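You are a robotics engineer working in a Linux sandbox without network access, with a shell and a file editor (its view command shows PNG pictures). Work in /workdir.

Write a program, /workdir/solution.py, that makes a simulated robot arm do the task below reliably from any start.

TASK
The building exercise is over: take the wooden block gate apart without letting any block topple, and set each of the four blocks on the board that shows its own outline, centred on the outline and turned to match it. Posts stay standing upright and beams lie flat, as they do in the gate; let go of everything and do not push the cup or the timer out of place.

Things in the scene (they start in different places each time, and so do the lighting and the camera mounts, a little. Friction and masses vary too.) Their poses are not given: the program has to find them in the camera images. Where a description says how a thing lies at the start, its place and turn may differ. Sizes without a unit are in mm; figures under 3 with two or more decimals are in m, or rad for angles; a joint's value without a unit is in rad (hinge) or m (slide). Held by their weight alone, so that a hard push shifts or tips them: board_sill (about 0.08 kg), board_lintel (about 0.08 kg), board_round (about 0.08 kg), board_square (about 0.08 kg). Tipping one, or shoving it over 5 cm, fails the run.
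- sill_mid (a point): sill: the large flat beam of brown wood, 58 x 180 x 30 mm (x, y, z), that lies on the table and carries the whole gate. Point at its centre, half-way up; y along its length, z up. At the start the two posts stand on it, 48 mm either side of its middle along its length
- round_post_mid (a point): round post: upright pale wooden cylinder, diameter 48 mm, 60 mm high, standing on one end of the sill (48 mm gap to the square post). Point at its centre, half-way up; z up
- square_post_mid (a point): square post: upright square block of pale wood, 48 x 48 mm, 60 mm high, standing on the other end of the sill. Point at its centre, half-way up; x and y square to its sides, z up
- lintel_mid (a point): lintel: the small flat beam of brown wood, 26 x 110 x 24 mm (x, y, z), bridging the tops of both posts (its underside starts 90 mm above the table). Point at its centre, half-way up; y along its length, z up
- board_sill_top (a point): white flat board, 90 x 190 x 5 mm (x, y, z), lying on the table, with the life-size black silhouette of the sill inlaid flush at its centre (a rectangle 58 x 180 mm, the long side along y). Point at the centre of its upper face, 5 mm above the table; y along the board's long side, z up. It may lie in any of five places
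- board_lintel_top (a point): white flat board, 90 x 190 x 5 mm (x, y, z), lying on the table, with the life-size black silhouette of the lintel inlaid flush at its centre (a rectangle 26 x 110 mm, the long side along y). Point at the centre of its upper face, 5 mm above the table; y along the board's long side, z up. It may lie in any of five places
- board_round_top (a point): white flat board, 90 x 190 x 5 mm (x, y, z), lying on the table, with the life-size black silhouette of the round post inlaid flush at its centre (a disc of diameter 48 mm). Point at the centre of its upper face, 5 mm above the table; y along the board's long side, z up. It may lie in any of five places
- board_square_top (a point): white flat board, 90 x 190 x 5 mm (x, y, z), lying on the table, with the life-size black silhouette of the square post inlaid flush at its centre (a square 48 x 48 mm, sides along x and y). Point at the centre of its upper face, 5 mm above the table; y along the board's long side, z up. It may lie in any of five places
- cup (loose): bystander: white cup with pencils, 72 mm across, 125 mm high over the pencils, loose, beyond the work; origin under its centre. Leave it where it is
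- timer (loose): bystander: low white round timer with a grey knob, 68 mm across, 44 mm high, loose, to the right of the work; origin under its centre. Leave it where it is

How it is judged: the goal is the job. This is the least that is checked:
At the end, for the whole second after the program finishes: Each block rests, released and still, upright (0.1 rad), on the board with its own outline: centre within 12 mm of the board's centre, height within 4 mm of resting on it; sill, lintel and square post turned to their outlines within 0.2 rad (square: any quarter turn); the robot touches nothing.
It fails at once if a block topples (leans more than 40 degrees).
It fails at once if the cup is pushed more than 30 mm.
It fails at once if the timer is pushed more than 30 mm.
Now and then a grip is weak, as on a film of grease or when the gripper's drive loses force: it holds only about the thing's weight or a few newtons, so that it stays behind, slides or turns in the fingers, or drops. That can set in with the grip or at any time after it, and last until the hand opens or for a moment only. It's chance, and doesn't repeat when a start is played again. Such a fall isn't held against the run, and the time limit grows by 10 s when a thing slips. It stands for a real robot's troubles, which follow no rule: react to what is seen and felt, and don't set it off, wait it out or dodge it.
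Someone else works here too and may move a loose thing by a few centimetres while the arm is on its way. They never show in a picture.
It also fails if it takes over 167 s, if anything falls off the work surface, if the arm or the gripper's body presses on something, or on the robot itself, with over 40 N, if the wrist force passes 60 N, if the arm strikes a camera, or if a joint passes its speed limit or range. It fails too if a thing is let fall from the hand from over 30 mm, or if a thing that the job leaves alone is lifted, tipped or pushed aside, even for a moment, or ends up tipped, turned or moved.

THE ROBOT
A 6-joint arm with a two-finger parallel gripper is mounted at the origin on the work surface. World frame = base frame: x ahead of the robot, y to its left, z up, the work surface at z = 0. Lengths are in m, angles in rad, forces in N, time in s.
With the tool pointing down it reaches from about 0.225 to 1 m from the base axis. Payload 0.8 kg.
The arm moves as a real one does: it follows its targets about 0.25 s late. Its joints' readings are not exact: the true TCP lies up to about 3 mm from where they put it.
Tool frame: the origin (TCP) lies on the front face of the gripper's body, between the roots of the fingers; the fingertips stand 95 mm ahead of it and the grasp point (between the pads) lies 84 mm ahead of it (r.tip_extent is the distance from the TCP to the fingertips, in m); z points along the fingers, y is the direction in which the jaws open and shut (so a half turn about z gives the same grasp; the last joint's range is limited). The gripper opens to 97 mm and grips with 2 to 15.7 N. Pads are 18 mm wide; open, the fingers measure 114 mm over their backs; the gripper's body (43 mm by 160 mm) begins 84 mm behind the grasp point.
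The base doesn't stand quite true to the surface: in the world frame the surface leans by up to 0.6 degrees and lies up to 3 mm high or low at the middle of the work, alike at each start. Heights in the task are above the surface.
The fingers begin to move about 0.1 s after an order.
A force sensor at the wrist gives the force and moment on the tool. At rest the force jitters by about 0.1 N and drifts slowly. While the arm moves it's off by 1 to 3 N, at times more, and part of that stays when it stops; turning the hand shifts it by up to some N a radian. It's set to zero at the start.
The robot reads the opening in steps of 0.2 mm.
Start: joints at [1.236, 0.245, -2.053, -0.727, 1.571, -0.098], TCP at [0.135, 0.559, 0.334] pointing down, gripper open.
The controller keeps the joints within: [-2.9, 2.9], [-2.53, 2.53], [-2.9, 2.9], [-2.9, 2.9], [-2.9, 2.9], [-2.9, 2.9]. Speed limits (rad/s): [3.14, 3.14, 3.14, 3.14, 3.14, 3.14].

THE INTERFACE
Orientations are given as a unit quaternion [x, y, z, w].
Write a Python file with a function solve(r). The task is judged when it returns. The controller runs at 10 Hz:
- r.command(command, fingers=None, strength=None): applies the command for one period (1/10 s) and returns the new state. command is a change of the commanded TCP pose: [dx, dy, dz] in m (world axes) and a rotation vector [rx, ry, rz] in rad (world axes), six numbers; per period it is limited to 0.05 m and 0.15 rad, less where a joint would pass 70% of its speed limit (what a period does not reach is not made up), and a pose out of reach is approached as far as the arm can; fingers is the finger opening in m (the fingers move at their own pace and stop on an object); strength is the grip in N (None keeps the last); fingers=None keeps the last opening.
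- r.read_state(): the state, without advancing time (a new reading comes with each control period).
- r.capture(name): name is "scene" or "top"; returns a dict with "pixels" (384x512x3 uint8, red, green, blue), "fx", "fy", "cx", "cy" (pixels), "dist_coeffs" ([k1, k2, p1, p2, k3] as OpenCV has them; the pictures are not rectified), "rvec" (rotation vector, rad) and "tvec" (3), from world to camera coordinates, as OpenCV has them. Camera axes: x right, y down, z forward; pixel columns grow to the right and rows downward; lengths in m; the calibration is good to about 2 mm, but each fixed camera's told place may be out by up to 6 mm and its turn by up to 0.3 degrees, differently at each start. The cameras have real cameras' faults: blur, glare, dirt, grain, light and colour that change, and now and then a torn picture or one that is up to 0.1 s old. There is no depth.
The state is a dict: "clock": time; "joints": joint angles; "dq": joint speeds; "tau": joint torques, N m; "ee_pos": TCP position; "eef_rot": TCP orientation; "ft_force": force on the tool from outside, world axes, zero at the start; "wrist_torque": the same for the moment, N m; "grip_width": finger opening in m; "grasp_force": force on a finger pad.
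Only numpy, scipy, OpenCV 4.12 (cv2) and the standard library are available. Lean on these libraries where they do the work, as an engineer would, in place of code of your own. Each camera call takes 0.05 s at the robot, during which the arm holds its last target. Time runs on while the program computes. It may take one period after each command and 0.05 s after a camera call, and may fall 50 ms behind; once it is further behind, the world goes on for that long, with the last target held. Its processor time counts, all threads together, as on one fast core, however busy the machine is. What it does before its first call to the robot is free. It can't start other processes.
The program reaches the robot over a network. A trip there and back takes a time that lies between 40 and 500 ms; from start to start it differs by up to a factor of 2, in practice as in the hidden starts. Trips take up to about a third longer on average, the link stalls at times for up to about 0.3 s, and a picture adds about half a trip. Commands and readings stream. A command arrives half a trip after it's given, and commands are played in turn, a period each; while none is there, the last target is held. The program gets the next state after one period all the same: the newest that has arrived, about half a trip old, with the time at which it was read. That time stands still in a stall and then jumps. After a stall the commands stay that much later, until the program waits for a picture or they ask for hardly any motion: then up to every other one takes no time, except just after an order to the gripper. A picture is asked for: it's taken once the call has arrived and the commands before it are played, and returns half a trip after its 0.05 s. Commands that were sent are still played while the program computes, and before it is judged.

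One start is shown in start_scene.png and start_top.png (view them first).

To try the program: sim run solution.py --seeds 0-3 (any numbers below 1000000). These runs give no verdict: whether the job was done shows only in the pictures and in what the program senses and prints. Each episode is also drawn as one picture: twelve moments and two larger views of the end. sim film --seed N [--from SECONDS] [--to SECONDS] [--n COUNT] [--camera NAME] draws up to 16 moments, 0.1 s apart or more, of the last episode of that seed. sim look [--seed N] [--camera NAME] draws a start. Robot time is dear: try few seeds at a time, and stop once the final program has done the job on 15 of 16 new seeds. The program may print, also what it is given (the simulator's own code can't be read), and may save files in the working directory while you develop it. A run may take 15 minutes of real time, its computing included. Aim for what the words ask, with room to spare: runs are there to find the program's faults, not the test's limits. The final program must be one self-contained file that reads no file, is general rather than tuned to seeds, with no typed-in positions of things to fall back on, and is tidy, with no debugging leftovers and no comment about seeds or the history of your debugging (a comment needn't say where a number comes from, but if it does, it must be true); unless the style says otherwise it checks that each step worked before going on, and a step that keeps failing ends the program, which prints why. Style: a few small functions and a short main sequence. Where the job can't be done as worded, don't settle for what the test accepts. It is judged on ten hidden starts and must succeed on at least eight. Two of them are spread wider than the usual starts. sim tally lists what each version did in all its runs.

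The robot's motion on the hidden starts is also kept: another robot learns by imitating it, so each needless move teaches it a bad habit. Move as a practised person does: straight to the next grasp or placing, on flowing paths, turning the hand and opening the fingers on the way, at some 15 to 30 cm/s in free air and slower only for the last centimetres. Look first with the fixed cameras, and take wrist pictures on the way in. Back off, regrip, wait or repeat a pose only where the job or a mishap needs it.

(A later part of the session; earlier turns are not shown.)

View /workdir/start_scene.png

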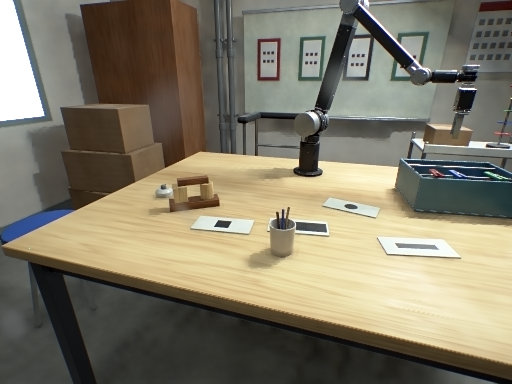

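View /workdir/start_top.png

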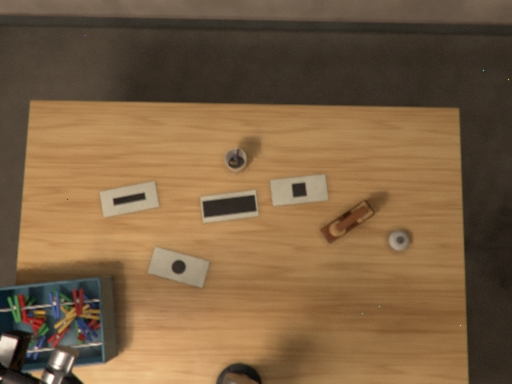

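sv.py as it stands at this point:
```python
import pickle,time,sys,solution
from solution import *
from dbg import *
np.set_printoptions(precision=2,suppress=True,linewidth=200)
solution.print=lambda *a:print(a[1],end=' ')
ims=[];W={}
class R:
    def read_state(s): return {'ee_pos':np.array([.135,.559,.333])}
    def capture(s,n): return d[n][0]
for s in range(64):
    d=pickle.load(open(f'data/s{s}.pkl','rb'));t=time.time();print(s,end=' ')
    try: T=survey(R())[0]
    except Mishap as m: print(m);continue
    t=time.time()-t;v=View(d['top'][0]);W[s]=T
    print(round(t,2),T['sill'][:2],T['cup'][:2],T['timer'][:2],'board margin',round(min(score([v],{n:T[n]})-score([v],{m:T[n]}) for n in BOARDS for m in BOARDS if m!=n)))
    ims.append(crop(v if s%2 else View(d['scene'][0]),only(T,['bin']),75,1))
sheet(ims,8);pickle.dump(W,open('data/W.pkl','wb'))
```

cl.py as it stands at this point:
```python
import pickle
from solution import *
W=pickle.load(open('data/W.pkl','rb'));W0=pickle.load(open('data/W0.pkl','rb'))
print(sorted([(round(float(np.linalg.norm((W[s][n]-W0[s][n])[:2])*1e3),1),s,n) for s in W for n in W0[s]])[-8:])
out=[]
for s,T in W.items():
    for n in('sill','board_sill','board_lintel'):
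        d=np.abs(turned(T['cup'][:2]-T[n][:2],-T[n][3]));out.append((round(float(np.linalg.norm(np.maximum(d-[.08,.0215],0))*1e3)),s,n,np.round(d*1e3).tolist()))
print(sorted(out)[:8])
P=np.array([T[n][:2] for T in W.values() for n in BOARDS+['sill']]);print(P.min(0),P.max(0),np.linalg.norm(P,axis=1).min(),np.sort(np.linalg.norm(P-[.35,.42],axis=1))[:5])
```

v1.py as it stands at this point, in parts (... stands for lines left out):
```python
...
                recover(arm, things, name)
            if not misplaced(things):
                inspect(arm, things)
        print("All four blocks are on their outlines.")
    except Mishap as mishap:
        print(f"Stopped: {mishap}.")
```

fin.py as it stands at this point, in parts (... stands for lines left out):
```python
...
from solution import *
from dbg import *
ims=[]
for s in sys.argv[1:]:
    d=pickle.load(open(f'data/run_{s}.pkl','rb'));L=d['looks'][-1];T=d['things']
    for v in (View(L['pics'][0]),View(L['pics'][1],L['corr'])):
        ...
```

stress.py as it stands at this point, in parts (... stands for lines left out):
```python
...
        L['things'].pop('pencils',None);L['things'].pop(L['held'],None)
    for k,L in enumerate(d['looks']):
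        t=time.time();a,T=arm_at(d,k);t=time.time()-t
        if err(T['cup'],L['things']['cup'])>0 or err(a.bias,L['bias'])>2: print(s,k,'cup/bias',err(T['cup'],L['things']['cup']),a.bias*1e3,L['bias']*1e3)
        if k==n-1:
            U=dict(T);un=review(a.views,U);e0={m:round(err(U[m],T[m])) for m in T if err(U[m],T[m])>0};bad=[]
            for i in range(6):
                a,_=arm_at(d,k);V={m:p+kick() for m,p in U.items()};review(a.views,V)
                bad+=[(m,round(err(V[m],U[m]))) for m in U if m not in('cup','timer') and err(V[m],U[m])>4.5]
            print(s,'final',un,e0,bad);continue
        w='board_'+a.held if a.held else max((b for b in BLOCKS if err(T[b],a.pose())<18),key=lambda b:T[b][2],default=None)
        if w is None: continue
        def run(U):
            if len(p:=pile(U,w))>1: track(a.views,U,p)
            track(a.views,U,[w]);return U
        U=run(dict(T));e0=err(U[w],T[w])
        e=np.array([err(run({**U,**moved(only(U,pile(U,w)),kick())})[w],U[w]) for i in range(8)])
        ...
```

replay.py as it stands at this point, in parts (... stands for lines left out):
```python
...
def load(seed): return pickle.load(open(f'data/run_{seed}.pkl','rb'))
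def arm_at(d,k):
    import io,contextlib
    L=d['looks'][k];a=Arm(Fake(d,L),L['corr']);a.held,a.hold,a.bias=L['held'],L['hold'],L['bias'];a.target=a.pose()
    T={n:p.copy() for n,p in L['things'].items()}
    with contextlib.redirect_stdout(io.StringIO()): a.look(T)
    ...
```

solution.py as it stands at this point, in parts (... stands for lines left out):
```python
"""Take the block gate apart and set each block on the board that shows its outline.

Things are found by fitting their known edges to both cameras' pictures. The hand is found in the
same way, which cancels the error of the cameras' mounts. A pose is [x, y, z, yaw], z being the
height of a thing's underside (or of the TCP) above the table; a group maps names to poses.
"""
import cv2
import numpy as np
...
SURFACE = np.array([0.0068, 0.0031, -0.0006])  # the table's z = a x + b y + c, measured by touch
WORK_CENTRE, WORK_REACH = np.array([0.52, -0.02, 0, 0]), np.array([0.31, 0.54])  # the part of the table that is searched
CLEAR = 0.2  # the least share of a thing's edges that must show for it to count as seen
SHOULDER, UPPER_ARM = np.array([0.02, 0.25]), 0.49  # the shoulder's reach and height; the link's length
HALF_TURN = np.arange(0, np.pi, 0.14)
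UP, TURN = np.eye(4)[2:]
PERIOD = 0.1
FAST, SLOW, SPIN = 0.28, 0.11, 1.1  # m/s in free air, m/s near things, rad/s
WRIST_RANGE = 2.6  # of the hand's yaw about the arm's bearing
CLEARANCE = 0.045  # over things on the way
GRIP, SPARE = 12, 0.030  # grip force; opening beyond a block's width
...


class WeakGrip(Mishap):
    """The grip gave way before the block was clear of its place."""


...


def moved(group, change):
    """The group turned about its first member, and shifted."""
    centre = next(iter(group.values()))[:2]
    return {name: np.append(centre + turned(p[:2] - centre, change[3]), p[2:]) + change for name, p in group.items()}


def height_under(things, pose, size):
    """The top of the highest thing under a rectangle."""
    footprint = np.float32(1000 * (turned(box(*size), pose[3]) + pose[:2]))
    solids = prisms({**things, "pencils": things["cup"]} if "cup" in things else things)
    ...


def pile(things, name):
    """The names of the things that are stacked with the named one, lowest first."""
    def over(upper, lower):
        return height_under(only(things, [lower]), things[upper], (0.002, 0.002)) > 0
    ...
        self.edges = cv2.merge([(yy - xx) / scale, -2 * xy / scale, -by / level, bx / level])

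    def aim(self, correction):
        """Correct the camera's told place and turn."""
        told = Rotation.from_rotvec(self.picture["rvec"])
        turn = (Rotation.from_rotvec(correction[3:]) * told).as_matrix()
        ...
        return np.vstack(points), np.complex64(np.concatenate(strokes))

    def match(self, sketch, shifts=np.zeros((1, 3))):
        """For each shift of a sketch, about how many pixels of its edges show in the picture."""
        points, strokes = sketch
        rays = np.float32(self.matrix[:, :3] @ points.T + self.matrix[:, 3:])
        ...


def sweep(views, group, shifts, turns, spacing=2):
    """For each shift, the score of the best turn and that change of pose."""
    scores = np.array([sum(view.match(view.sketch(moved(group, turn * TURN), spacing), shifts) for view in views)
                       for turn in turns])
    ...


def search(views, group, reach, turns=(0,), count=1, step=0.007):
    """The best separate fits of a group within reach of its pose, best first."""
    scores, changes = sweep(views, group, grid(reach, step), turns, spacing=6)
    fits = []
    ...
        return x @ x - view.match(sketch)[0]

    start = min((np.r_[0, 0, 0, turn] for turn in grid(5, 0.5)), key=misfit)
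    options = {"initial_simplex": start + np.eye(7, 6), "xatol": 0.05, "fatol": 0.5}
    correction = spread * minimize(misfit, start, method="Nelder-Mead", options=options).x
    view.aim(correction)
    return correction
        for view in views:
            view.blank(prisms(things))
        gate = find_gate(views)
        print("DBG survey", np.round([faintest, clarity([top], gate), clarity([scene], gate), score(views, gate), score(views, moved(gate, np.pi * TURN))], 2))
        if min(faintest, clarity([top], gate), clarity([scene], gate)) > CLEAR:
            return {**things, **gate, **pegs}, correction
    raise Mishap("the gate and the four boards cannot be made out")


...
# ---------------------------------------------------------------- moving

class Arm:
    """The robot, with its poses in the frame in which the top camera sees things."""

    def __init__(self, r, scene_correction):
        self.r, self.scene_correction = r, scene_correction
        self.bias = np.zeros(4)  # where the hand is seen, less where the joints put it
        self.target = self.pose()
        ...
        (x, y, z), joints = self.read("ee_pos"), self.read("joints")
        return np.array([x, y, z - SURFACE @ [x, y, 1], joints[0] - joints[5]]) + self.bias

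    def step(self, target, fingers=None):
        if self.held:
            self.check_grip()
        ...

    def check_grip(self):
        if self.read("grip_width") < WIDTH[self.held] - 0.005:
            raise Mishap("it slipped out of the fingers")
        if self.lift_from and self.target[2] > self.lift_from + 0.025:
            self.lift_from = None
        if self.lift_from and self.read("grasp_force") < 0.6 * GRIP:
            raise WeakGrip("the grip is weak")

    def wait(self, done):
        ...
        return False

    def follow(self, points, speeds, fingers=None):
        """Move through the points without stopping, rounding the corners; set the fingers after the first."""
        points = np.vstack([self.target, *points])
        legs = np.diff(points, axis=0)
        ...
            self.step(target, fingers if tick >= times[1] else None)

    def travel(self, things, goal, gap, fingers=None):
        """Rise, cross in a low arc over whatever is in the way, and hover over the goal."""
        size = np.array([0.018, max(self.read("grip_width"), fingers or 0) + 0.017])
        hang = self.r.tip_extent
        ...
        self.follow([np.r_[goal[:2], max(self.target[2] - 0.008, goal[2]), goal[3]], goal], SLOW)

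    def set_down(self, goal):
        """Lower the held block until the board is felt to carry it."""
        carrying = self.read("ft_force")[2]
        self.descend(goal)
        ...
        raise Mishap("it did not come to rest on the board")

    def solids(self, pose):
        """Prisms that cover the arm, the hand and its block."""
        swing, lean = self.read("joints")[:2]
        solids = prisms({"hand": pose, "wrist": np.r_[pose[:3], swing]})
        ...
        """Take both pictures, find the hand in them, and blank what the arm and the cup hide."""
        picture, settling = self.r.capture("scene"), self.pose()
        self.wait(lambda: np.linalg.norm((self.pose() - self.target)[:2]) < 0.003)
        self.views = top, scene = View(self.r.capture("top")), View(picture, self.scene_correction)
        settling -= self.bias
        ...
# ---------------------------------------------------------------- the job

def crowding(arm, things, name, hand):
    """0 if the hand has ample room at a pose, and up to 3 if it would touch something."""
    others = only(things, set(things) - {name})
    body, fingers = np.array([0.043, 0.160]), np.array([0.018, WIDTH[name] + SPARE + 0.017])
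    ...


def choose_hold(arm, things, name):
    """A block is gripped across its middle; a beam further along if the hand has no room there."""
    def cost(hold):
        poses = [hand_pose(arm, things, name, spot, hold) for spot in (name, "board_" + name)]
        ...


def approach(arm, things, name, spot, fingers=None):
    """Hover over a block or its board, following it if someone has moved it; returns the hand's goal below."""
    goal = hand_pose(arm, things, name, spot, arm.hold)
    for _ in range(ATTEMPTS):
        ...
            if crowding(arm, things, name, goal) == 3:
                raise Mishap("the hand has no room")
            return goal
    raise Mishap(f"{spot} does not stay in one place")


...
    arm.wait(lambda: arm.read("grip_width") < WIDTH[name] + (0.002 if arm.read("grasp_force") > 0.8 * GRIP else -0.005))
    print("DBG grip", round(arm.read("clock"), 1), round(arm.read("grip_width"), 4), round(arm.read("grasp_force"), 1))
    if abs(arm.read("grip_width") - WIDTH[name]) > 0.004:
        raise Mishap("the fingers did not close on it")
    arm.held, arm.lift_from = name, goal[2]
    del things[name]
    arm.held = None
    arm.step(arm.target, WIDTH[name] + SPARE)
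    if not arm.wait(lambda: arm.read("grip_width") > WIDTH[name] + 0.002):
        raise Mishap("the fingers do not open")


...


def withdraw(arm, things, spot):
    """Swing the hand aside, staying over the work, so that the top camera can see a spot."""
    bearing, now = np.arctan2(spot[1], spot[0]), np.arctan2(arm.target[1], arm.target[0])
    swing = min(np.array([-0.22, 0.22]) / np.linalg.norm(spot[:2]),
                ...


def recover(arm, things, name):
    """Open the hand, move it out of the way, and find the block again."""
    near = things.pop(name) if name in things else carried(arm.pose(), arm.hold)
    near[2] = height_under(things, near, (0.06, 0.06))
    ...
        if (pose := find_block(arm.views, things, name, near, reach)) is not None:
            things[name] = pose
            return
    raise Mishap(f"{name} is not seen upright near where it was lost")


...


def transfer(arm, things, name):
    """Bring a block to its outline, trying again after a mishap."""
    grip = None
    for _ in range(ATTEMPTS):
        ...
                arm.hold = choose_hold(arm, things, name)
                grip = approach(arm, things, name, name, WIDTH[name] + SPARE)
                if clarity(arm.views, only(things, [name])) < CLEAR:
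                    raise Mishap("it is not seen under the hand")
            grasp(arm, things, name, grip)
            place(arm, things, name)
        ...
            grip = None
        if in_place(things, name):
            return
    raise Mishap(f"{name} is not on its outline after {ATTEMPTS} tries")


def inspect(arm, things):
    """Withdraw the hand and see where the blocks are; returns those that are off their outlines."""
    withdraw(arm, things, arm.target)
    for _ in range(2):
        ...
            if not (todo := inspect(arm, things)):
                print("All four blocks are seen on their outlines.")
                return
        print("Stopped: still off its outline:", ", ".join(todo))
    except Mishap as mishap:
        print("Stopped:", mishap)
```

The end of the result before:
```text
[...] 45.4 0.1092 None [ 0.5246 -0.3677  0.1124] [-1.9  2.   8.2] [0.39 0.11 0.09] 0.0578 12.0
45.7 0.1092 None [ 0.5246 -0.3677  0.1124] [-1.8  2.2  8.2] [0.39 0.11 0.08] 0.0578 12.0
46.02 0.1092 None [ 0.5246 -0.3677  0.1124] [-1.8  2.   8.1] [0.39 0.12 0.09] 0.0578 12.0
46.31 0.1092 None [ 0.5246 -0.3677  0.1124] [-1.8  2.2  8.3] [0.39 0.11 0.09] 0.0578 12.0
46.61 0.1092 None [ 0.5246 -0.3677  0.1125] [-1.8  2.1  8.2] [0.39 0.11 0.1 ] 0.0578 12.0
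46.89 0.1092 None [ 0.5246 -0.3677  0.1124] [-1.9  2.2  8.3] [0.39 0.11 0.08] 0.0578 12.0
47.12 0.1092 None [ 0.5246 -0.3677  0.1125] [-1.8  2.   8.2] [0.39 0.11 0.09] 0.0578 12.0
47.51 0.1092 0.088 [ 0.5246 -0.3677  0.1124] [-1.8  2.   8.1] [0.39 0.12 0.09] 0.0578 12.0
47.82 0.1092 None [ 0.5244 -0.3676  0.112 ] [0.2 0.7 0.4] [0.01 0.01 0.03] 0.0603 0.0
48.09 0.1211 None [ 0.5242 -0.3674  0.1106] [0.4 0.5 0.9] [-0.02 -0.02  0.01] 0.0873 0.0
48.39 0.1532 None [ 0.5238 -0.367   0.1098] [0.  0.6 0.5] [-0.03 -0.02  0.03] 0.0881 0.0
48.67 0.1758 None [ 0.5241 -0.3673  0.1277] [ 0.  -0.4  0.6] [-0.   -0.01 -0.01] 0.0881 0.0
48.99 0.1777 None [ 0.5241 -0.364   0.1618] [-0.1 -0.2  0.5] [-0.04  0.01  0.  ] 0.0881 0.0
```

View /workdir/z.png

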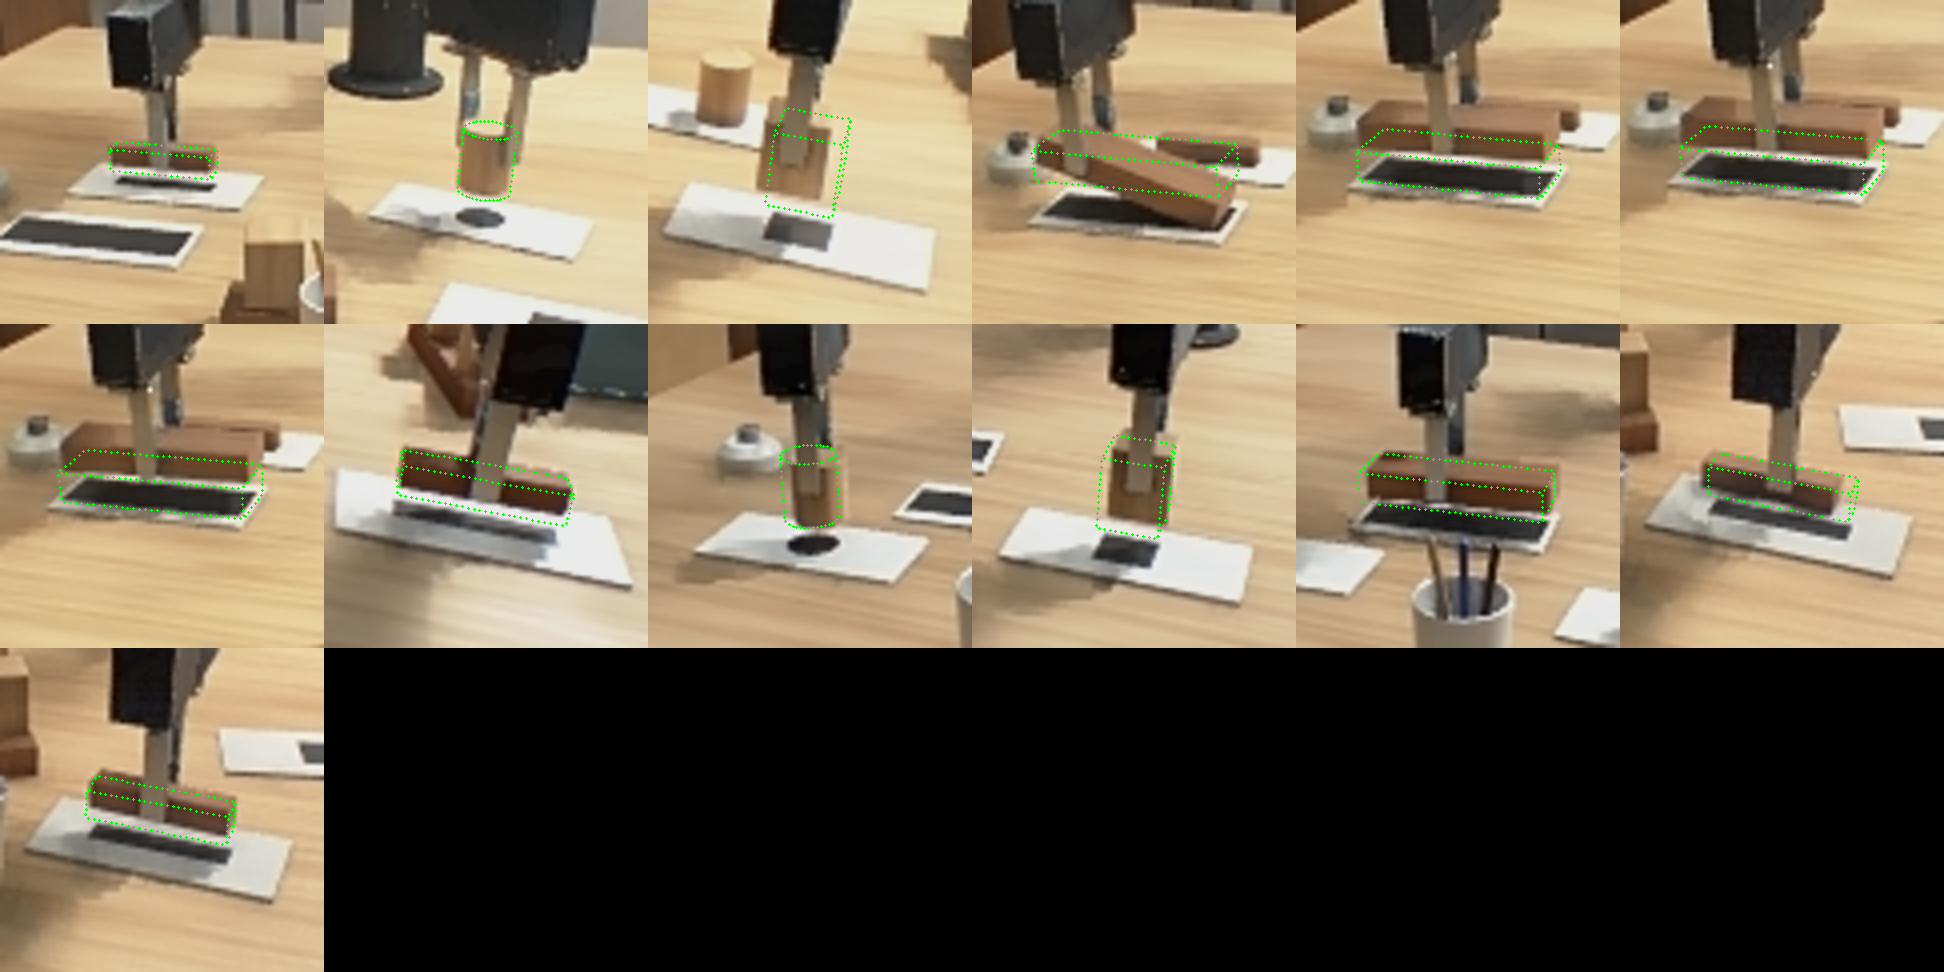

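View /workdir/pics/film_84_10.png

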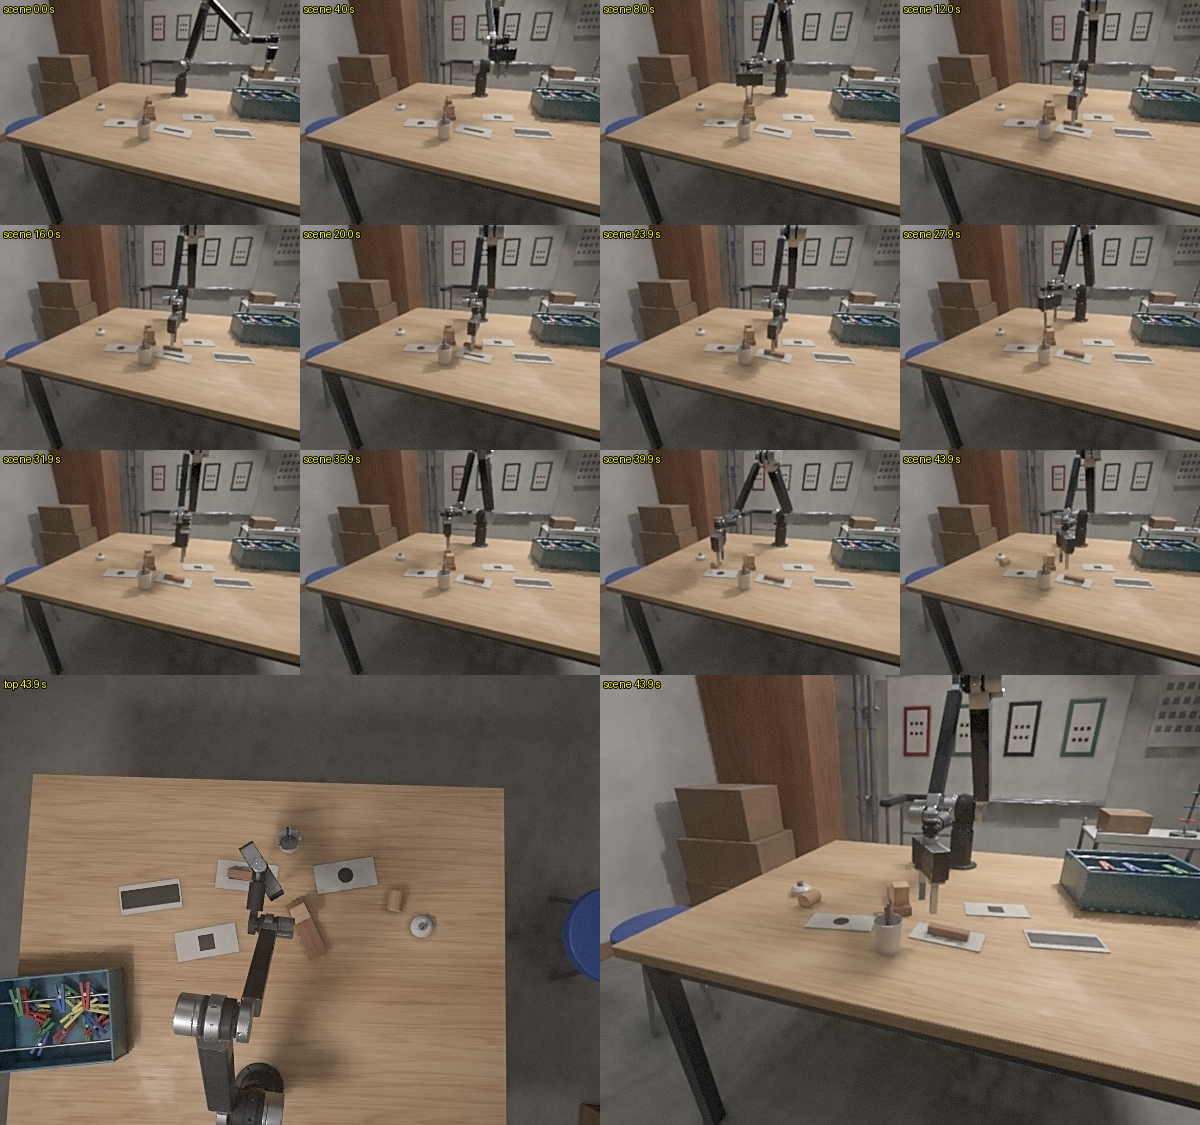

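```bash
cd /workdir; cp solution.py v10.py; cat > solution.py <<'E'
"""Take the block gate apart and set each block on the board that shows its outline.

Things are found by fitting their known edges to both cameras' pictures. The hand is found in the
same way, which cancels the error of the cameras' mounts. A pose is [x, y, z, yaw], z being the
height of a thing's underside (or of the TCP) above the table; a group maps names to poses.
"""
import copy

import cv2
import numpy as np
from scipy.optimize import linear_sum_assignment, minimize
from scipy.spatial import ConvexHull
from scipy.spatial.transform import Rotation

cv2.setNumThreads(1)


def box(x, y):
    return np.array([[1, -1], [1, 1], [-1, 1], [-1, -1]]) * [x / 2, y / 2]


def disc(diameter):
    angles = np.linspace(0, 2 * np.pi, 20, endpoint=False)
    return np.c_[np.cos(angles), np.sin(angles)] * diameter / 2


BLOCKS = ["lintel", "round", "square", "sill"]
BOARDS = ["board_" + name for name in BLOCKS]
BOARD_TOP = 0.005
# A shape is a list of upright prisms: (outline, bottom, top). One without height is a border in a
# flat face, which is whiter to the left of the outline than to the right.
SHAPES = {
    "lintel": [(box(0.026, 0.110), 0, 0.024)],
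    "round": [(disc(0.048), 0, 0.060)],
    "square": [(box(0.048, 0.048), 0, 0.060)],
    "sill": [(box(0.058, 0.180), 0, 0.030)],
    "board": [(box(0.090, 0.190), BOARD_TOP, BOARD_TOP)],
    "cup": [(disc(0.072), 0, 0.082)],
    "pencils": [(disc(0.056), 0.082, 0.125)],
    "timer": [(disc(0.068), 0, 0.020), (disc(0.022), 0.030, 0.044)],
    "bin": [(box(0.258, 0.346), 0, 0.128)],
    "hand": [(box(0.042, 0.158), 0.006, 0.076), (box(0.040, 0.147), 0.075, 0.076), (disc(0.039), 0.10, 0.155)],
    "wrist": [(box(0.120, 0.040) - [0.06, 0], 0.10, 0.14), (box(0.060, 0.120) - [0.135, 0.04], 0.09, 0.15)],
    "forearm": [(box(0.070, 0.040) + [0, 0.005], -0.03, 0.03)],
    "elbow": [(box(0.080, 0.140) + [0, 0.065], -0.04, 0.04)],
    "upper arm": [(box(0.080, 0.060) + [0, 0.07], -0.04, 0.04)],
}
OUTLINE = {name: SHAPES[name][0][0] for name in BLOCKS}
SHAPES.update({"board_" + name: SHAPES["board"] + [(OUTLINE[name][::-1], BOARD_TOP, BOARD_TOP)] for name in BLOCKS})
GATE = {"sill": np.zeros(4), "round": np.array([0, 0.048, 0.03, 0]),
        "square": np.array([0, -0.048, 0.03, 0]), "lintel": np.array([0, 0, 0.09, 0])}
WIDTH = {name: np.ptp(OUTLINE[name][:, 0]) for name in BLOCKS}
LENGTH = {name: np.ptp(OUTLINE[name][:, 1]) for name in BLOCKS}
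OPENING = {name: WIDTH[name] + 0.03 for name in BLOCKS}
SYMMETRY = {"lintel": np.pi, "round": np.pi / 12, "square": np.pi / 2, "sill": np.pi}
DEPTH = {"lintel": 0.018, "round": 0.030, "square": 0.030, "sill": 0.023}  # of the fingertips below a block's top
STRENGTH = {"lintel": 11, "round": 11, "square": 11, "sill": 15.5}

SURFACE = np.array([0.0068, 0.0031, -0.0006])  # the table's z = a x + b y + c, measured by touch
SHOULDER, UPPER_ARM = np.array([0.02, 0.25]), 0.49  # the shoulder's reach and height; the link's length
WORK_CENTRE, WORK_REACH = np.array([0.52, -0.02, 0, 0]), np.array([0.31, 0.54])  # the area that is searched
HALF_TURN = np.arange(0, np.pi, 0.14)
UP, TURN = np.eye(4)[2:]
CLEAR = 0.2  # the least clarity at which a thing counts as seen
PERIOD = 0.1
FAST, SLOW, SPIN = 0.28, 0.11, 1.1  # m/s in free air, m/s near things, rad/s
WRIST_RANGE = 2.6  # of the hand's yaw about the arm's bearing
CLEARANCE = 0.045  # over things on the way
ATTEMPTS = 4


class Failure(Exception):
    """The job cannot go on."""


class Mishap(Exception):
    """The block is not where it should be; it has to be found again."""


class WeakGrip(Exception):
    """The grip gave way before the block was clear of its place."""


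# ---------------------------------------------------------------- geometry

def turned(xy, yaw):
    c, s = np.cos(yaw), np.sin(yaw)
    return xy @ np.array([[c, s], [-s, c]])


def wrapped(angle, period):
    return (angle + period / 2) % period - period / 2


def lifted(outline, z):
    return np.column_stack([outline, np.full(len(outline), z)])


def grid(reach, step):
    x, y = np.meshgrid(*[np.arange(-round(r / step), round(r / step) + 1) * step for r in np.broadcast_to(reach, 2)])
    return lifted(np.c_[x.ravel(), y.ravel()], 0)


def only(things, names):
    return {name: things[name] for name in names}


def moved(group, change):
    """The group turned about its first member, and shifted."""
    centre = next(iter(group.values()))[:2]
    return {name: np.append(centre + turned(p[:2] - centre, change[3]), p[2:]) + change for name, p in group.items()}


def prisms(group):
    return [(turned(outline, p[3]) + p[:2], p[2] + low, p[2] + high)
            for name, p in group.items() for outline, low, high in SHAPES[name]]


def height_under(things, pose, size):
    """The top of the highest thing under a rectangle."""
    footprint = np.float32(1000 * (turned(box(*size), pose[3]) + pose[:2]))
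    solids = prisms({**things, "pencils": things["cup"]} if "cup" in things else things)
    return max([high for outline, _, high in solids
                if cv2.intersectConvexConvex(footprint, np.float32(1000 * outline))[0] > 0], default=0)


def pile(things, name):
    """The names of the things that are stacked with the named one, lowest first."""
    def over(upper, lower):
        return height_under(only(things, [lower]), things[upper], (0.002, 0.002)) > 0

    names = sorted(things, key=lambda other: things[other][2])
    base = next(other for other in names if over(name, other))
    return [other for other in names if over(other, base)]


# ---------------------------------------------------------------- seeing

class View:
    """A picture as a map of edges: any edge's direction as a doubled angle, and a white face's as a plain one."""

    def __init__(self, picture, correction=np.zeros(6)):
        self.picture = picture
        self.lens = np.array([[picture["fx"], 0, picture["cx"]], [0, picture["fy"], picture["cy"]], [0, 0, 1]])
        self.aim(correction)
        self.edges = self.edge_map(cv2.undistort(picture["pixels"], self.lens, np.asarray(picture["dist_coeffs"])))

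    @staticmethod
    def edge_map(pixels):
        def level(contrast):
            return cv2.GaussianBlur(contrast, (0, 0), 2.5) + 1.5 * np.median(contrast[::4, ::4]) + 1e-6

        image = cv2.log(cv2.GaussianBlur(np.float32(pixels), (0, 0), 0.7) + 20)
        blue = cv2.extractChannel(image, 2)  # tells white from both wood and black
        # Colour counts for more than brightness, which shadows change.
        image = cv2.transform(image, np.array([[0.33, 0.33, 0.33], [2.5, -2.5, 0], [0.6, 0.6, -1.2]]))
        gx, gy, bx, by = (cv2.Sobel(layer, -1, dx, 1 - dx) for layer in (image, blue) for dx in (1, 0))
        xx, xy, yy = (cv2.transform(g, np.ones((1, 3))) for g in (gx * gx, gx * gy, gy * gy))
        contrast = np.sqrt(xx + yy) + 1e-6
        scale, blue_scale = contrast * level(contrast), level(cv2.magnitude(bx, by))
        return cv2.merge([(yy - xx) / scale, -2 * xy / scale, -by / blue_scale, bx / blue_scale])

    def aim(self, correction):
        """Correct the camera's told place and turn."""
        told = Rotation.from_rotvec(self.picture["rvec"])
        turn = (Rotation.from_rotvec(correction[3:]) * told).as_matrix()
        self.correction, self.eye = correction, correction[:3] - told.inv().apply(self.picture["tvec"])
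        lean = np.eye(4)
        lean[2, [0, 1, 3]] = SURFACE
        self.matrix = self.lens @ np.c_[turn, -turn @ self.eye] @ lean

    def project(self, points):
        rays = points @ self.matrix[:, :3].T + self.matrix[:, 3]
        return rays[:, :2] / rays[:, 2:]

    def index(self, points):
        """The rows and columns in which points appear."""
        last = np.array(self.edges.shape[:2]) - 1
        return tuple(np.clip(np.int32(np.round(self.project(points)))[:, ::-1], 0, last).T)

    def blank(self, image, solids, border=1):
        for outline, low, high in solids:
            corners = self.project(np.vstack([lifted(outline, low), lifted(outline, high)]))
            hull = cv2.convexHull(np.int32(np.round(corners)))
            cv2.fillConvexPoly(image, hull, 0)
            cv2.polylines(image, [hull], True, 0, border)
        return image

    def without(self, solids, border=3):
        """A copy with no edges within the silhouettes of some prisms."""
        view = copy.copy(self)
        view.edges = self.blank(self.edges.copy(), solids, border)
        return view

    def trace(self, prism, spacing):
        """Points along the edges that a prism shows, each with the direction and length that it stands for."""
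        a, low, high = prism
        n, b = len(a), np.roll(a, -1, 0)
        start = np.vstack([lifted(a, high), lifted(a, low), lifted(a, low)])  # top, bottom and upright edges
        end = np.vstack([lifted(b, high), lifted(b, low), lifted(a, high)])
        run = (self.project(end) - self.project(start)) @ [1, 1j] + 1e-9
        facing = (((b - a) * (self.eye[:2] - a)[:, ::-1]) @ [-1, 1] > 0) & (high > low)
        beside = np.roll(facing, 1)
        side = np.abs((run[2 * n:] * run[:n].conj()).imag / np.abs(run[:n]))
        weight = np.concatenate([np.where(facing, np.minimum(side / 6, 0.5), 1), facing,
                                 (facing ^ beside) + (facing & beside) * (n == 4) / 2])  # inner edges are faint
        count = np.ceil(np.abs(run) / spacing).astype(int) * (weight > 0)
        i = np.repeat(np.arange(3 * n), count)
        along = (np.cumsum(count)[i] - np.arange(len(i)) - 0.5) / count[i]
        stroke = run[i] * weight[i] / count[i]
        strokes = np.outer(stroke ** 2 / np.abs(stroke), [1, 0]) if high > low else np.outer(stroke, [0, 1])
        return start[i] + along[:, None] * (end - start)[i], strokes.astype(np.complex64)

    def sketch(self, group, spacing=2):
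        """The traces of a group's prisms, less what they hide of each other."""
        free, parts = np.ones(self.edges.shape[:2], np.uint8), []
        for prism in sorted(prisms(group), key=lambda p: (-p[1], np.linalg.norm(p[0].mean(0) - self.eye[:2]))):
            points, strokes = self.trace(prism, spacing)
            seen = free[self.index(points)] > 0
            parts.append((points[seen], strokes[seen]))
            if prism[2] > prism[1]:
                self.blank(free, [prism])
        return [np.vstack(part) for part in zip(*parts)]

    def match(self, sketch, shifts=np.zeros((1, 3))):
        """For each shift of a sketch, about how many pixels of its edges show in the picture."""
        points, strokes = sketch
        rays = np.float32(self.matrix[:, :3] @ points.T + self.matrix[:, 3:])
        u, v, w = rays[:, None, :] + np.float32(self.matrix[:, :3] @ shifts.T)[:, :, None]
        found = cv2.remap(self.edges, u / w, v / w, cv2.INTER_LINEAR)
        return found.reshape(len(shifts), -1) @ strokes.view(np.float32).ravel()

    def register(self, things):
        """Aim the view so that it agrees with known things."""
        sketch, spread = self.sketch(things), np.repeat([0.006, 0.005], 3)

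        def misfit(x):
            self.aim(x * spread)
            return x @ x - self.match(sketch)[0]

        start = min((np.r_[0, 0, 0, turn] for turn in grid(5, 0.5)), key=misfit)
        options = {"initial_simplex": start + np.eye(7, 6), "xatol": 0.05, "fatol": 0.5}
        self.aim(spread * minimize(misfit, start, method="Nelder-Mead", options=options).x)


def score(views, group):
    return sum(view.match(view.sketch(group))[0] for view in views)


def exposure(views, group):
    """How many pixels of a group's edges could show."""
    sketches = [(view, *view.sketch(group)) for view in views]
    return sum(np.abs(strokes)[view.edges[view.index(points)].any(1)].sum() for view, points, strokes in sketches)


def clarity(views, group):
    """About 1 if a group shows well or is hidden, and about 0 if it is plainly not there."""
    return (score(views, group) + 10) / (exposure(views, group) + 10)


def sweep(views, group, shifts, turns, spacing=2):
    """For each shift, the score of the best turn and that change of pose."""
    scores = np.array([sum(view.match(view.sketch(moved(group, turn * TURN), spacing), shifts) for view in views)
                       for turn in turns])
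    return scores.max(0), np.c_[shifts, np.take(turns, scores.argmax(0))]


def refine(views, group):
    for step in (0.003, 0.0012, 0.0005):
        scores, changes = sweep(views, group, grid(3 * step, step), [0, -20 * step, 20 * step])
        group = moved(group, changes[scores.argmax()])
    return group


def search(views, group, reach, turns=(0,), count=1, step=0.007):
    """The best separate fits of a group within reach of its pose, best first."""
    scores, changes = sweep(views, group, grid(reach, step), turns, spacing=6)
    fits = []
    for _ in range(count):
        change = changes[scores.argmax()]
        fits.append(refine(views, moved(group, change)))
        scores[np.linalg.norm(changes[:, :2] - change[:2], axis=1) < 0.05] = -np.inf
    return sorted(fits, key=lambda fit: -score(views, fit))


def find_boards(top):
    places = [fit[shape] for shape, count in (("board", 4), ("board_sill", 1))  # the sill's board has little white
              for fit in search([top], {shape: WORK_CENTRE}, WORK_REACH, HALF_TURN, count)]
    _, order = linear_sum_assignment([[-score([top], {name: place}) for place in places] for name in BOARDS])
    return {name: refine([top], {name: places[i]})[name] for name, i in zip(BOARDS, order)}


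def find_gate(views):
    beams = search(views, moved(only(GATE, ["sill", "lintel"]), WORK_CENTRE), WORK_REACH, HALF_TURN, 4)
    gate = max((moved(GATE, fit["sill"]) for fit in beams), key=lambda group: score(views, group))
    ways = [search(views, moved(gate, turn * TURN), 0.05, step=0.005)[0] for turn in (0, np.pi)]
    return max(ways, key=lambda group: score(views, group))


def survey(r):
    """Find everything on the table; returns the things, and both views of all but the gate."""
    under_hand = np.r_[r.read_state()["ee_pos"][:2], 0, 0]
    for _ in range(ATTEMPTS):
        views = top, scene = View(r.capture("top")), View(r.capture("scene"))
        things = find_boards(top)
        scene.register(things)
        clutter = search(views, {"bin": under_hand}, 0.15, HALF_TURN)[0]
        rest = [top.without(prisms({**things, **clutter})), scene]
        for name in ("cup", "timer"):
            things.update(search(rest, {name: WORK_CENTRE}, WORK_REACH + 0.12, count=3)[0])
        rest = [view.without(prisms(things)) for view in rest]
        gate = find_gate(rest)
        print("DBG survey", np.round([min(clarity([top], only(things, [name])) for name in BOARDS), clarity(rest, gate), clarity([scene], things)], 2))
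        if clarity(rest, gate) > 0.35 and all(clarity([top], only(things, [name])) > 0.6 for name in BOARDS):
            return {**things, **gate, **clutter}, [view.without(prisms(gate)) for view in views]
    raise Failure("the gate and the four boards cannot be made out")


def track(views, things, names):
    """Update things that move as one if the views speak clearly for another pose nearby; returns if they are seen."""
    group = only(things, names)
    others = prisms({name: things[name] for name in BLOCKS if name in things and name not in names})
    views = [view.without([p for p in others if p[2] > group[names[0]][2] + 0.001], 1) for view in views]

    def merit(fit):
        change = np.linalg.norm((fit[names[0]] - group[names[0]]) * [1000, 1000, 0, 40])
        return score(views, fit) * (0.95 if change else 1) - 0.3 * exposure(views, fit) - 4 * np.sqrt(change)

    fits = [group, refine(views, group)] + search(views, group, 0.06, np.arange(-3, 4) * 0.14, step=0.005)
    if np.argmax([merit(f) for f in fits]): print("DBG track", names, [(round(score(views, f)), np.round((f[names[0]] - group[names[0]]) * 1000).tolist()) for f in fits], np.argmax([merit(f) for f in fits]))
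    things.update(max(fits, key=merit))
    if clarity(views, only(things, names)) < 0.45: print("DBG faint", names, clarity(views, only(things, names)))
    return clarity(views, only(things, names)) > CLEAR


def track_gate(views, things):
    """Track what is left of the gate; once both posts' tops are bare, make sure which is which."""
    names = pile(things, "sill")
    track(views, things, names)
    if {"round", "square"} <= set(names):
        swapped = {**only(things, names), "round": things["square"], "square": things["round"]}
        if score(views, swapped) > score(views, only(things, names)) + 15:
            things.update(swapped)


def track_rim(views, things, board):
    """Track a board whose outline is covered."""
    seen = {**things, "board": things[board]}
    track(views, seen, ["board"])
    things[board] = seen["board"]


def novel(view, first, things):
    """A view of the edges that are neither in the first picture nor a known block's."""
    view = view.without(prisms({name: things[name] for name in BLOCKS[:3] if name in things}), 1)
    known = np.zeros(view.edges.shape[:2], np.uint8)
    if "sill" in things:  # only its edges, as a block may stand on it
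        known[view.index(view.sketch(only(things, ["sill"]), 1)[0])] = 1
    view.edges = (view.edges - first.edges) * (view.edges.any(2) & (cv2.dilate(known, None) == 0))[:, :, None]
    return view


def find_block(views, things, name, near, reach):
    """The pose of a stray block, upright on the table or on one of the things; None if it is not seen."""
    fits = []
    for level in {0, GATE["round"][2], GATE[name][2]}:
        for fit in search(views, {name: np.r_[near[:2], level, near[3]]}, reach,
                          HALF_TURN[HALF_TURN < SYMMETRY[name]], count=2, step=0.005):
            fit[name][2] = height_under(things, fit[name], (WIDTH[name] / 2, LENGTH[name] / 2))
            fits.append(refine(views, fit))
    best = max(fits, key=lambda fit: score(views, fit))
    print("DBG find", np.round(near, 3), [(round(score(views, f)), round(float(clarity(views, f)), 2), np.round(f[name], 3).tolist()) for f in fits])
    return best[name] if score(views, best) > 20 + CLEAR * exposure(views, best) else None


# ---------------------------------------------------------------- moving

class Arm:
    """The robot, with its poses in the frame in which the top camera sees things."""

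    def __init__(self, r, first_views):
        self.r, self.first_views, self.views = r, first_views, None
        self.bias = np.zeros(4)  # where the hand is seen, less where the joints put it
        self.target = self.pose()
        self.held = self.hold = None  # the block in the hand, and its pose in the hand
        self.lift_from = None  # the hand's height at the grasp, until the block is clear

    def read(self, key):
        return self.r.read_state()[key]

    def pose(self):
        (x, y, z), joints = self.read("ee_pos"), self.read("joints")
        return np.array([x, y, z - SURFACE @ [x, y, 1], joints[0] - joints[5]]) + self.bias

    def block_pose(self, hand):
        return hand + np.append(turned(self.hold[:2], hand[3]), self.hold[2:])

    def step(self, target, fingers=None, strength=None):
        if self.held:
            self.check_grip()
        dx, dy, dz, turn = target - self.target
        self.r.command([dx, dy, dz + SURFACE @ [dx, dy, 0], 0, 0, turn], fingers, strength)
        self.target = target

    def check_grip(self):
        if self.read("grip_width") < WIDTH[self.held] - 0.005:
            raise Mishap("it slipped out of the fingers")
        if self.lift_from and self.target[2] > self.lift_from + 0.025:
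            self.lift_from = None
        if self.lift_from and self.read("grasp_force") < 0.65 * STRENGTH[self.held]:
            raise WeakGrip("the grip is weak")

    def wait(self, done, periods=20):
        for _ in range(periods):
            if done():
                break
            self.step(self.target)
        return done()

    def follow(self, points, speeds, fingers=None):
        """Move through the points without stopping, rounding the corners; set the fingers after the first."""
        points = np.vstack([self.target, *points])
        legs = np.diff(points, axis=0)
        durations = np.maximum(np.linalg.norm(legs[:, :3], axis=1) / speeds, np.abs(legs[:, 3]) / SPIN)
        times = np.r_[0, np.cumsum(durations + 1e-6)]
        ticks = np.arange(-3, times[-1] / PERIOD + 5) * PERIOD
        path = [np.convolve(np.interp(ticks, times, axis), np.hanning(7)[1:-1] / 3, "valid") for axis in points.T]
        for tick, target in zip(ticks, np.transpose(path)):
            self.step(target, fingers if tick >= times[1] else None)

    def travel(self, things, goal, gap, fingers=None):
        """Rise, cross in a low arc over whatever is in the way, and hover over the goal."""
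        size = np.array([0.018, max(self.read("grip_width"), fingers or 0) + 0.017])
        hang = self.r.tip_extent
        if self.held:
            size[0], hang = LENGTH[self.held] + 2 * abs(self.hold[0]), -self.hold[2]
        path, share = np.linspace(self.target, goal, 25), np.linspace(0, 1, 25)
        path[:, 2] = [CLEARANCE + max(height_under(things, pose, size + 0.04) + hang,
                                      height_under(things, pose, (0.09, 0.21))) for pose in path]
        path[0, 2] = max(path[0, 2], self.target[2])
        arc = np.sort(ConvexHull(np.vstack([np.c_[share, path[:, 2]], [[0, 0], [1, 0]]])).vertices)[:-2]
        hover = np.r_[goal[:2], height_under(things, goal, size + 0.01) + hang + gap, goal[3]]
        self.follow([*path[arc], hover], [SLOW, *[FAST] * (len(arc) - 1), SLOW], fingers)

    def descend(self, goal):
        self.follow([np.r_[goal[:2], max(self.target[2] - 0.008, goal[2]), goal[3]], goal], SLOW)

    def set_down(self, goal):
        """Lower the held block until the board is felt to carry it."""
        def load():
            return self.read("ft_force")[2] - carrying

        carrying = self.read("ft_force")[2]
        self.descend(goal - 0.0003 * UP)
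        for _ in range(50):
            height = self.pose()[2]
            if load() > 10:  # it hung low in the fingers: ease off before letting go
                self.step(np.r_[goal[:2], height - 0.001, goal[3]])
                self.wait(lambda: load() < 10)
                return
            if load() > (1.5 if height < goal[2] + 0.003 else 5):
                return
            self.step(np.r_[goal[:2], min(self.target[2], height - 0.0025), goal[3]])
        raise Mishap("it was not felt to come to rest")

    def release(self, name):
        self.held = None
        self.step(self.target, OPENING[name])
        if not self.wait(lambda: self.read("grip_width") > WIDTH[name] + 0.002):
            raise Failure("the fingers do not open")

    def solids(self):
        """Prisms that cover the arm, the hand and its block."""
        pose, (swing, lean) = self.pose(), self.read("joints")[:2]
        solids = prisms({"hand": pose, "wrist": np.r_[pose[:3], swing]})
        for side in np.array([-0.5, 0.5]) * (self.read("grip_width") + 0.009):
            finger = turned(box(0.018, 0.009) + [0, side], pose[3]) + pose[:2]
            solids.append((finger, pose[2] - self.r.tip_extent, pose[2]))
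        elbow = SHOULDER + UPPER_ARM * np.array([np.sin(lean), np.cos(lean)])
        wrist = [np.linalg.norm(pose[:2]) - 0.14, pose[2] + 0.12]
        for link, places in (("upper arm", np.linspace(SHOULDER, elbow, 7)), ("elbow", [elbow]),
                             ("forearm", np.linspace(elbow, wrist, 7))):
            for out, z in places:
                solids += prisms({link: np.array([out * np.cos(swing), out * np.sin(swing), z, swing])})
        return solids + (prisms({self.held: self.block_pose(pose)}) if self.held else [])

    def look(self, things):
        """Take both pictures, find the hand and the cup in them, and leave out what those hide."""
        picture = self.r.capture("scene")
        self.wait(lambda: np.linalg.norm((self.pose() - self.target)[:2]) < 0.003)
        top, scene = View(self.r.capture("top")), View(picture, self.first_views[1].correction)
        scores, changes = sweep([top], {"hand": self.pose() - self.bias}, grid(0.022, 0.0007), [0])
        print("DBG look", round(self.read("clock"), 1), np.round(self.target, 3), round(scores.max()), np.round(changes[scores.argmax(), :2] * 1000, 1))
        if scores.max() > 100:  # else the elbow is in the way
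            self.target = self.target - self.bias + changes[scores.argmax()]
            self.bias = changes[scores.argmax()]
        top, scene = top.without(self.solids()), scene.without(self.solids())
        if clarity([top, scene], only(things, ["cup"])) < 0.4:
            track([top, scene], things, ["cup"])
        self.views = [top, scene.without(prisms(only(things, ["cup"])))]


# ---------------------------------------------------------------- the job

def crowding(arm, things, name, hand):
    """0 if the hand has ample room at a pose, and up to 3 if it would touch something."""
    others = only(things, set(things) - {name})
    body, fingers = np.array([0.043, 0.160]), np.array([0.018, OPENING[name] + 0.017])
    return sum(height_under(others, hand, body + 2 * room) > hand[2] - 0.005
               or height_under(others, hand, fingers + 2 * room) > hand[2] - arm.r.tip_extent
               for room in (0, 0.008, 0.02))


def hand_pose(arm, things, name, spot, hold):
    """Of the hand's poses that have a block on a spot (its own or its board's), the one with room and least turn."""
    x, y, z, yaw = things[spot] + BOARD_TOP * UP * (spot in BOARDS)
    period, now = SYMMETRY[name], arm.target[3]
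    angles = now + wrapped(yaw - hold[3] - now, period) + np.arange(-np.pi, np.pi + 0.01, period)
    poses = [np.r_[[x, y] - turned(hold[:2], angle), z - hold[2], angle]
             for angle in angles if abs(np.arctan2(y, x) - angle) < WRIST_RANGE]
    return min(poses, key=lambda pose: 4 * crowding(arm, things, name, pose) + abs(pose[3] - now))


def choose_hold(arm, things, name):
    """A block is gripped across its middle; a beam further along if the hand has no room there."""
    def cost(hold):
        poses = [hand_pose(arm, things, name, spot, hold) for spot in (name, "board_" + name)]
        return (sum(crowding(arm, things, name, pose) ** 3 for pose in poses)
                + (hold[0] / 0.015) ** 2 + 0.1 * abs(poses[0][3] - arm.target[3]))

    z = DEPTH[name] - SHAPES[name][0][2] - arm.r.tip_extent
    holds = [np.array([along, 0, z, np.pi / 2]) for along in np.arange(-3, 4) * 0.016
             if abs(along) < LENGTH[name] / 2 - 0.02]
    return min(holds, key=cost) if len(holds) > 1 else holds[0]


def approach(arm, things, name, spot, fingers=None):
    """Hover over a block or its board, following it if someone has moved it; returns the hand's goal below."""
    for looks in range(ATTEMPTS + 1):
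        goal = hand_pose(arm, things, name, spot, arm.hold)
        if crowding(arm, things, name, goal) == 3:
            raise Failure(f"the hand has no room at {spot}")
        if looks and np.linalg.norm((goal - arm.target)[:2]) < 0.012 and abs((goal - arm.target)[3]) < 0.2:
            return goal
        arm.travel(things, goal, DEPTH[name] - 0.003, fingers)
        arm.look(things)
        if (names := pile(things, spot))[0] == "sill" != spot:
            track(arm.views, things, names)
        if not track(arm.views, things, [spot]) and spot == name:
            raise Mishap("it is not seen under the hand")
    raise Failure(f"{spot} does not stay in one place")


def grasp(arm, things, name, goal):
    arm.descend(goal)
    arm.step(goal, 0, STRENGTH[name])
    if len(board := pile(things, "board_" + name)) == 1:
        track(arm.views, things, board)  # it is seen better now than with the hand over it
    arm.wait(lambda: arm.read("grip_width") < WIDTH[name] + 0.002)
    arm.wait(lambda: arm.read("grasp_force") > 0.8 * STRENGTH[name], periods=2)
    print("DBG grip", round(arm.read("clock"), 1), round(arm.read("grip_width"), 4), round(arm.read("grasp_force"), 1), arm.hold[0])
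    if abs(arm.read("grip_width") - WIDTH[name]) > 0.004:
        raise Mishap("the fingers did not close on it")
    arm.held, arm.lift_from = name, goal[2]
    del things[name]


def place(arm, things, name):
    goal = approach(arm, things, name, "board_" + name)
    arm.set_down(goal)
    print("DBG touch", round(arm.read("clock"), 1), np.round((arm.pose() - goal) * 1000, 1), round(arm.read("ft_force")[2], 1))
    arm.release(name)
    if "sill" in things and things["sill"][2] == 0:
        track_gate(arm.views, things)
    things[name] = arm.block_pose(goal)


def withdraw(arm, things, spot):
    """Swing the hand aside, staying over the work, so that the top camera can see a spot."""
    bearing, now = np.arctan2(spot[1], spot[0]), np.arctan2(arm.target[1], arm.target[0])
    swing = min(np.array([-0.22, 0.22]) / np.linalg.norm(spot[:2]),
                key=lambda angle: abs(bearing + angle - 0.9 * now) + 10 * max(abs(bearing + angle), 0.6))
    arm.travel(things, np.r_[turned(spot[:2], swing), 0, arm.target[3] + bearing + swing - now], CLEARANCE)


def recover(arm, things, name):
    """Open the hand, move it out of the way, and find the block again."""
    near = things.pop(name) if name in things else arm.block_pose(arm.pose())
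    near[2] = height_under(things, near, (0.06, 0.06))
    arm.release(name)
    withdraw(arm, {**things, name: near}, near)
    for reach in (0.11, 0.25):
        arm.look(things)
        views = [novel(view, first, things) for view, first in zip(arm.views, arm.first_views)]
        if (pose := find_block(views, things, name, near, reach)) is not None:
            things[name] = pose
            return
    raise Failure(f"{name} is not seen upright near where it was lost")


def in_place(things, name):
    error = things[name] - things["board_" + name]
    return np.linalg.norm(error[:2]) < 0.007 and abs(wrapped(error[3], SYMMETRY[name])) < 0.135


def transfer(arm, things, name):
    """Bring a block to its outline, trying again after a mishap."""
    grip = None
    for _ in range(ATTEMPTS):
        try:
            if grip is None:
                arm.hold = choose_hold(arm, things, name)
                grip = approach(arm, things, name, name, OPENING[name])
            grasp(arm, things, name, grip)
            place(arm, things, name)
        except WeakGrip as trouble:
            print(f"{name}: {trouble}")
            arm.release(name)
            things[name] = arm.block_pose(grip)
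        except Mishap as trouble:
            print(f"{name}: {trouble}")
            recover(arm, things, name)
            grip = None
        if in_place(things, name):
            return
    raise Failure(f"{name} is not on its outline after {ATTEMPTS} tries")


def inspect(arm, things):
    """Withdraw the hand and see where the blocks are; returns those that are off their outlines."""
    withdraw(arm, things, arm.target)
    for _ in range(2):  # one picture may be faulty
        arm.look(things)
        missing = [name for name in BLOCKS if not track(arm.views, things, [name])]
        for board in BOARDS:
            track_rim(arm.views, things, board)
        print("DBG final", [(n, round(float(clarity(arm.views, only(things, [n]))), 2), np.round((refine(arm.views, only(things, [n]))[n] - things["board_" + n])[:2] * 1000).tolist()) for n in BLOCKS])
        if not missing and all(in_place(things, name) for name in BLOCKS):
            break
    for name in missing:
        recover(arm, things, name)
    return [name for name in BLOCKS if not in_place(things, name)]


def solve(r):
    try:
        things, first_views = survey(r)
        arm, todo = Arm(r, first_views), BLOCKS
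        for _ in range(ATTEMPTS):
            for name in todo:
                transfer(arm, things, name)
            if not (todo := inspect(arm, things)):
                print("All four blocks are on their outlines.")
                return
        raise Failure("still off its outline: " + ", ".join(todo))
    except Failure as failure:
        print("Stopped:", failure)
E
sed -i 's/self.scene_correction/self.first_views[1].correction/' rec.txt
sed -i "s/Arm(Fake(d,L),L\['corr'\])/Arm(Fake(d,L),[None,View(L['pics'][1],L['corr'])])/" replay.py
sed -i 's/BOARD\*UP/BOARD_TOP*UP/' fin.py
sed -i 's/def step(self, target, fingers=None)/def step(self, target, fingers=None, strength=None)/; s/_step(self, target, fingers)/_step(self, target, fingers, strength)/' inject.txt
python3 - <<'E'
s=open('stress.py').read()
s=s.replace("for s in sys.argv","""def review(views,T):
    un=[n for n in BLOCKS if not track(views,T,[n])]
    for b in BOARDS: track_rim(views,T,b)
    return un
for s in sys.argv""").replace("V={m:p+kick() for","V={m:p+kick()*.55 for").replace("if k==n-1:","if k==n-1 and all(b in T for b in BLOCKS):").replace("for b in BLOCKS if err(T[b]","for b in BLOCKS if b in T and err(T[b]").replace("""            track(a.views,U,[w]);return U""","""            if not track(a.views,U,[w]): print(s,k,w,'unseen')
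            return U""").replace(" or err(a.bias,L['bias'])>2","")
open('stress.py','w').write(s)
E
(OMP_NUM_THREADS=1 python3 sv.py > sv.out; python3 cl.py | head -1; awk '{print $1,$2,$3,$4,$5}' sv.out | tr -d '[]' | sort -k3 -n | head -4;  awk '{print $1,$2,$3,$4,$5}' sv.out | tr -d '[]' | sort -k4 -n | head -3) & OMP_NUM_THREADS=1 python3 stress.py 9 57 10 17 & OMP_NUM_THREADS=1 python3 stress.py 2 3 4 5 6 7 | grep -v final; wait
```

```text
9 7 board_sill 21 [0. 0. 0. 0. 0. 0. 0. 0.] 193
9 final [] {} []
57 final [] {} [('bin', 19), ('bin', 10), ('bin', 9), ('bin', 24), ('square', 5), ('bin', 21), ('bin', 14)]
10 3 lintel 12 [ 0.  0.  0.  0.  0.  0. 63. 34.] 105
10 4 lintel 0 [ 1.  1.  0.  1. 67. 35.  1.  1.] 111
17 7 board_sill 0 [ 2.  2.  2.  2.  2.  3.  2. 74.] 243
17 9 sill 80 [59. 22. 55. 59. 58. 21. 58. 58.] 131
17 10 sill 63 [0. 0. 0. 0. 0. 0. 0. 0.] 203
17 12 board_sill 0 [ 4.  4.  5. 97.  4. 45.  5.  5.] 83
17 14 sill 80 [62. 62. 62. 62. 62. 62. 62. 43.] 117
17 15 sill 65 [4. 4. 4. 4. 4. 4. 4. 4.] 204
17 17 board_sill 0 [76. 28. 73. 41.  4. 15. 74. 92.] 79
17 19 sill 81 [62. 32. 31. 61. 63. 63. 33. 32.] 123
17 20 sill 66 [4. 4. 4. 4. 4. 4. 4. 4.] 200
17 22 board_sill 0 [74. 74.  5. 72. 72.  5. 25. 88.] 81
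look time 0.033336639404296875
2 7 board_sill 19 [0. 0. 0. 0. 0. 0. 0. 0.] 313
3 7 board_sill 0 [ 1.  1.  1.  2. 72.  2. 72.  1.] 153
look time 0.041716575622558594
[(1.7, 12, 'cup'), (1.9, 31, 'cup'), (2.2, 6, 'timer'), (3.9, 40, 'cup'), (5.3, 36, 'cup'), (5.4, 50, 'cup'), (8.5, 59, 'cup'), (9.1, 63, 'cup')]
14 1.33 0.53 1.14 1.12
9 1.21 0.53 1.25 1.2
39 1.38 0.57 1.18 1.19
45 1.19 0.59 0.82 1.21
45 1.19 0.59 0.82 1.21
49 1.29 0.71 0.9 
51 1.31 0.76 0.93 1.22
```

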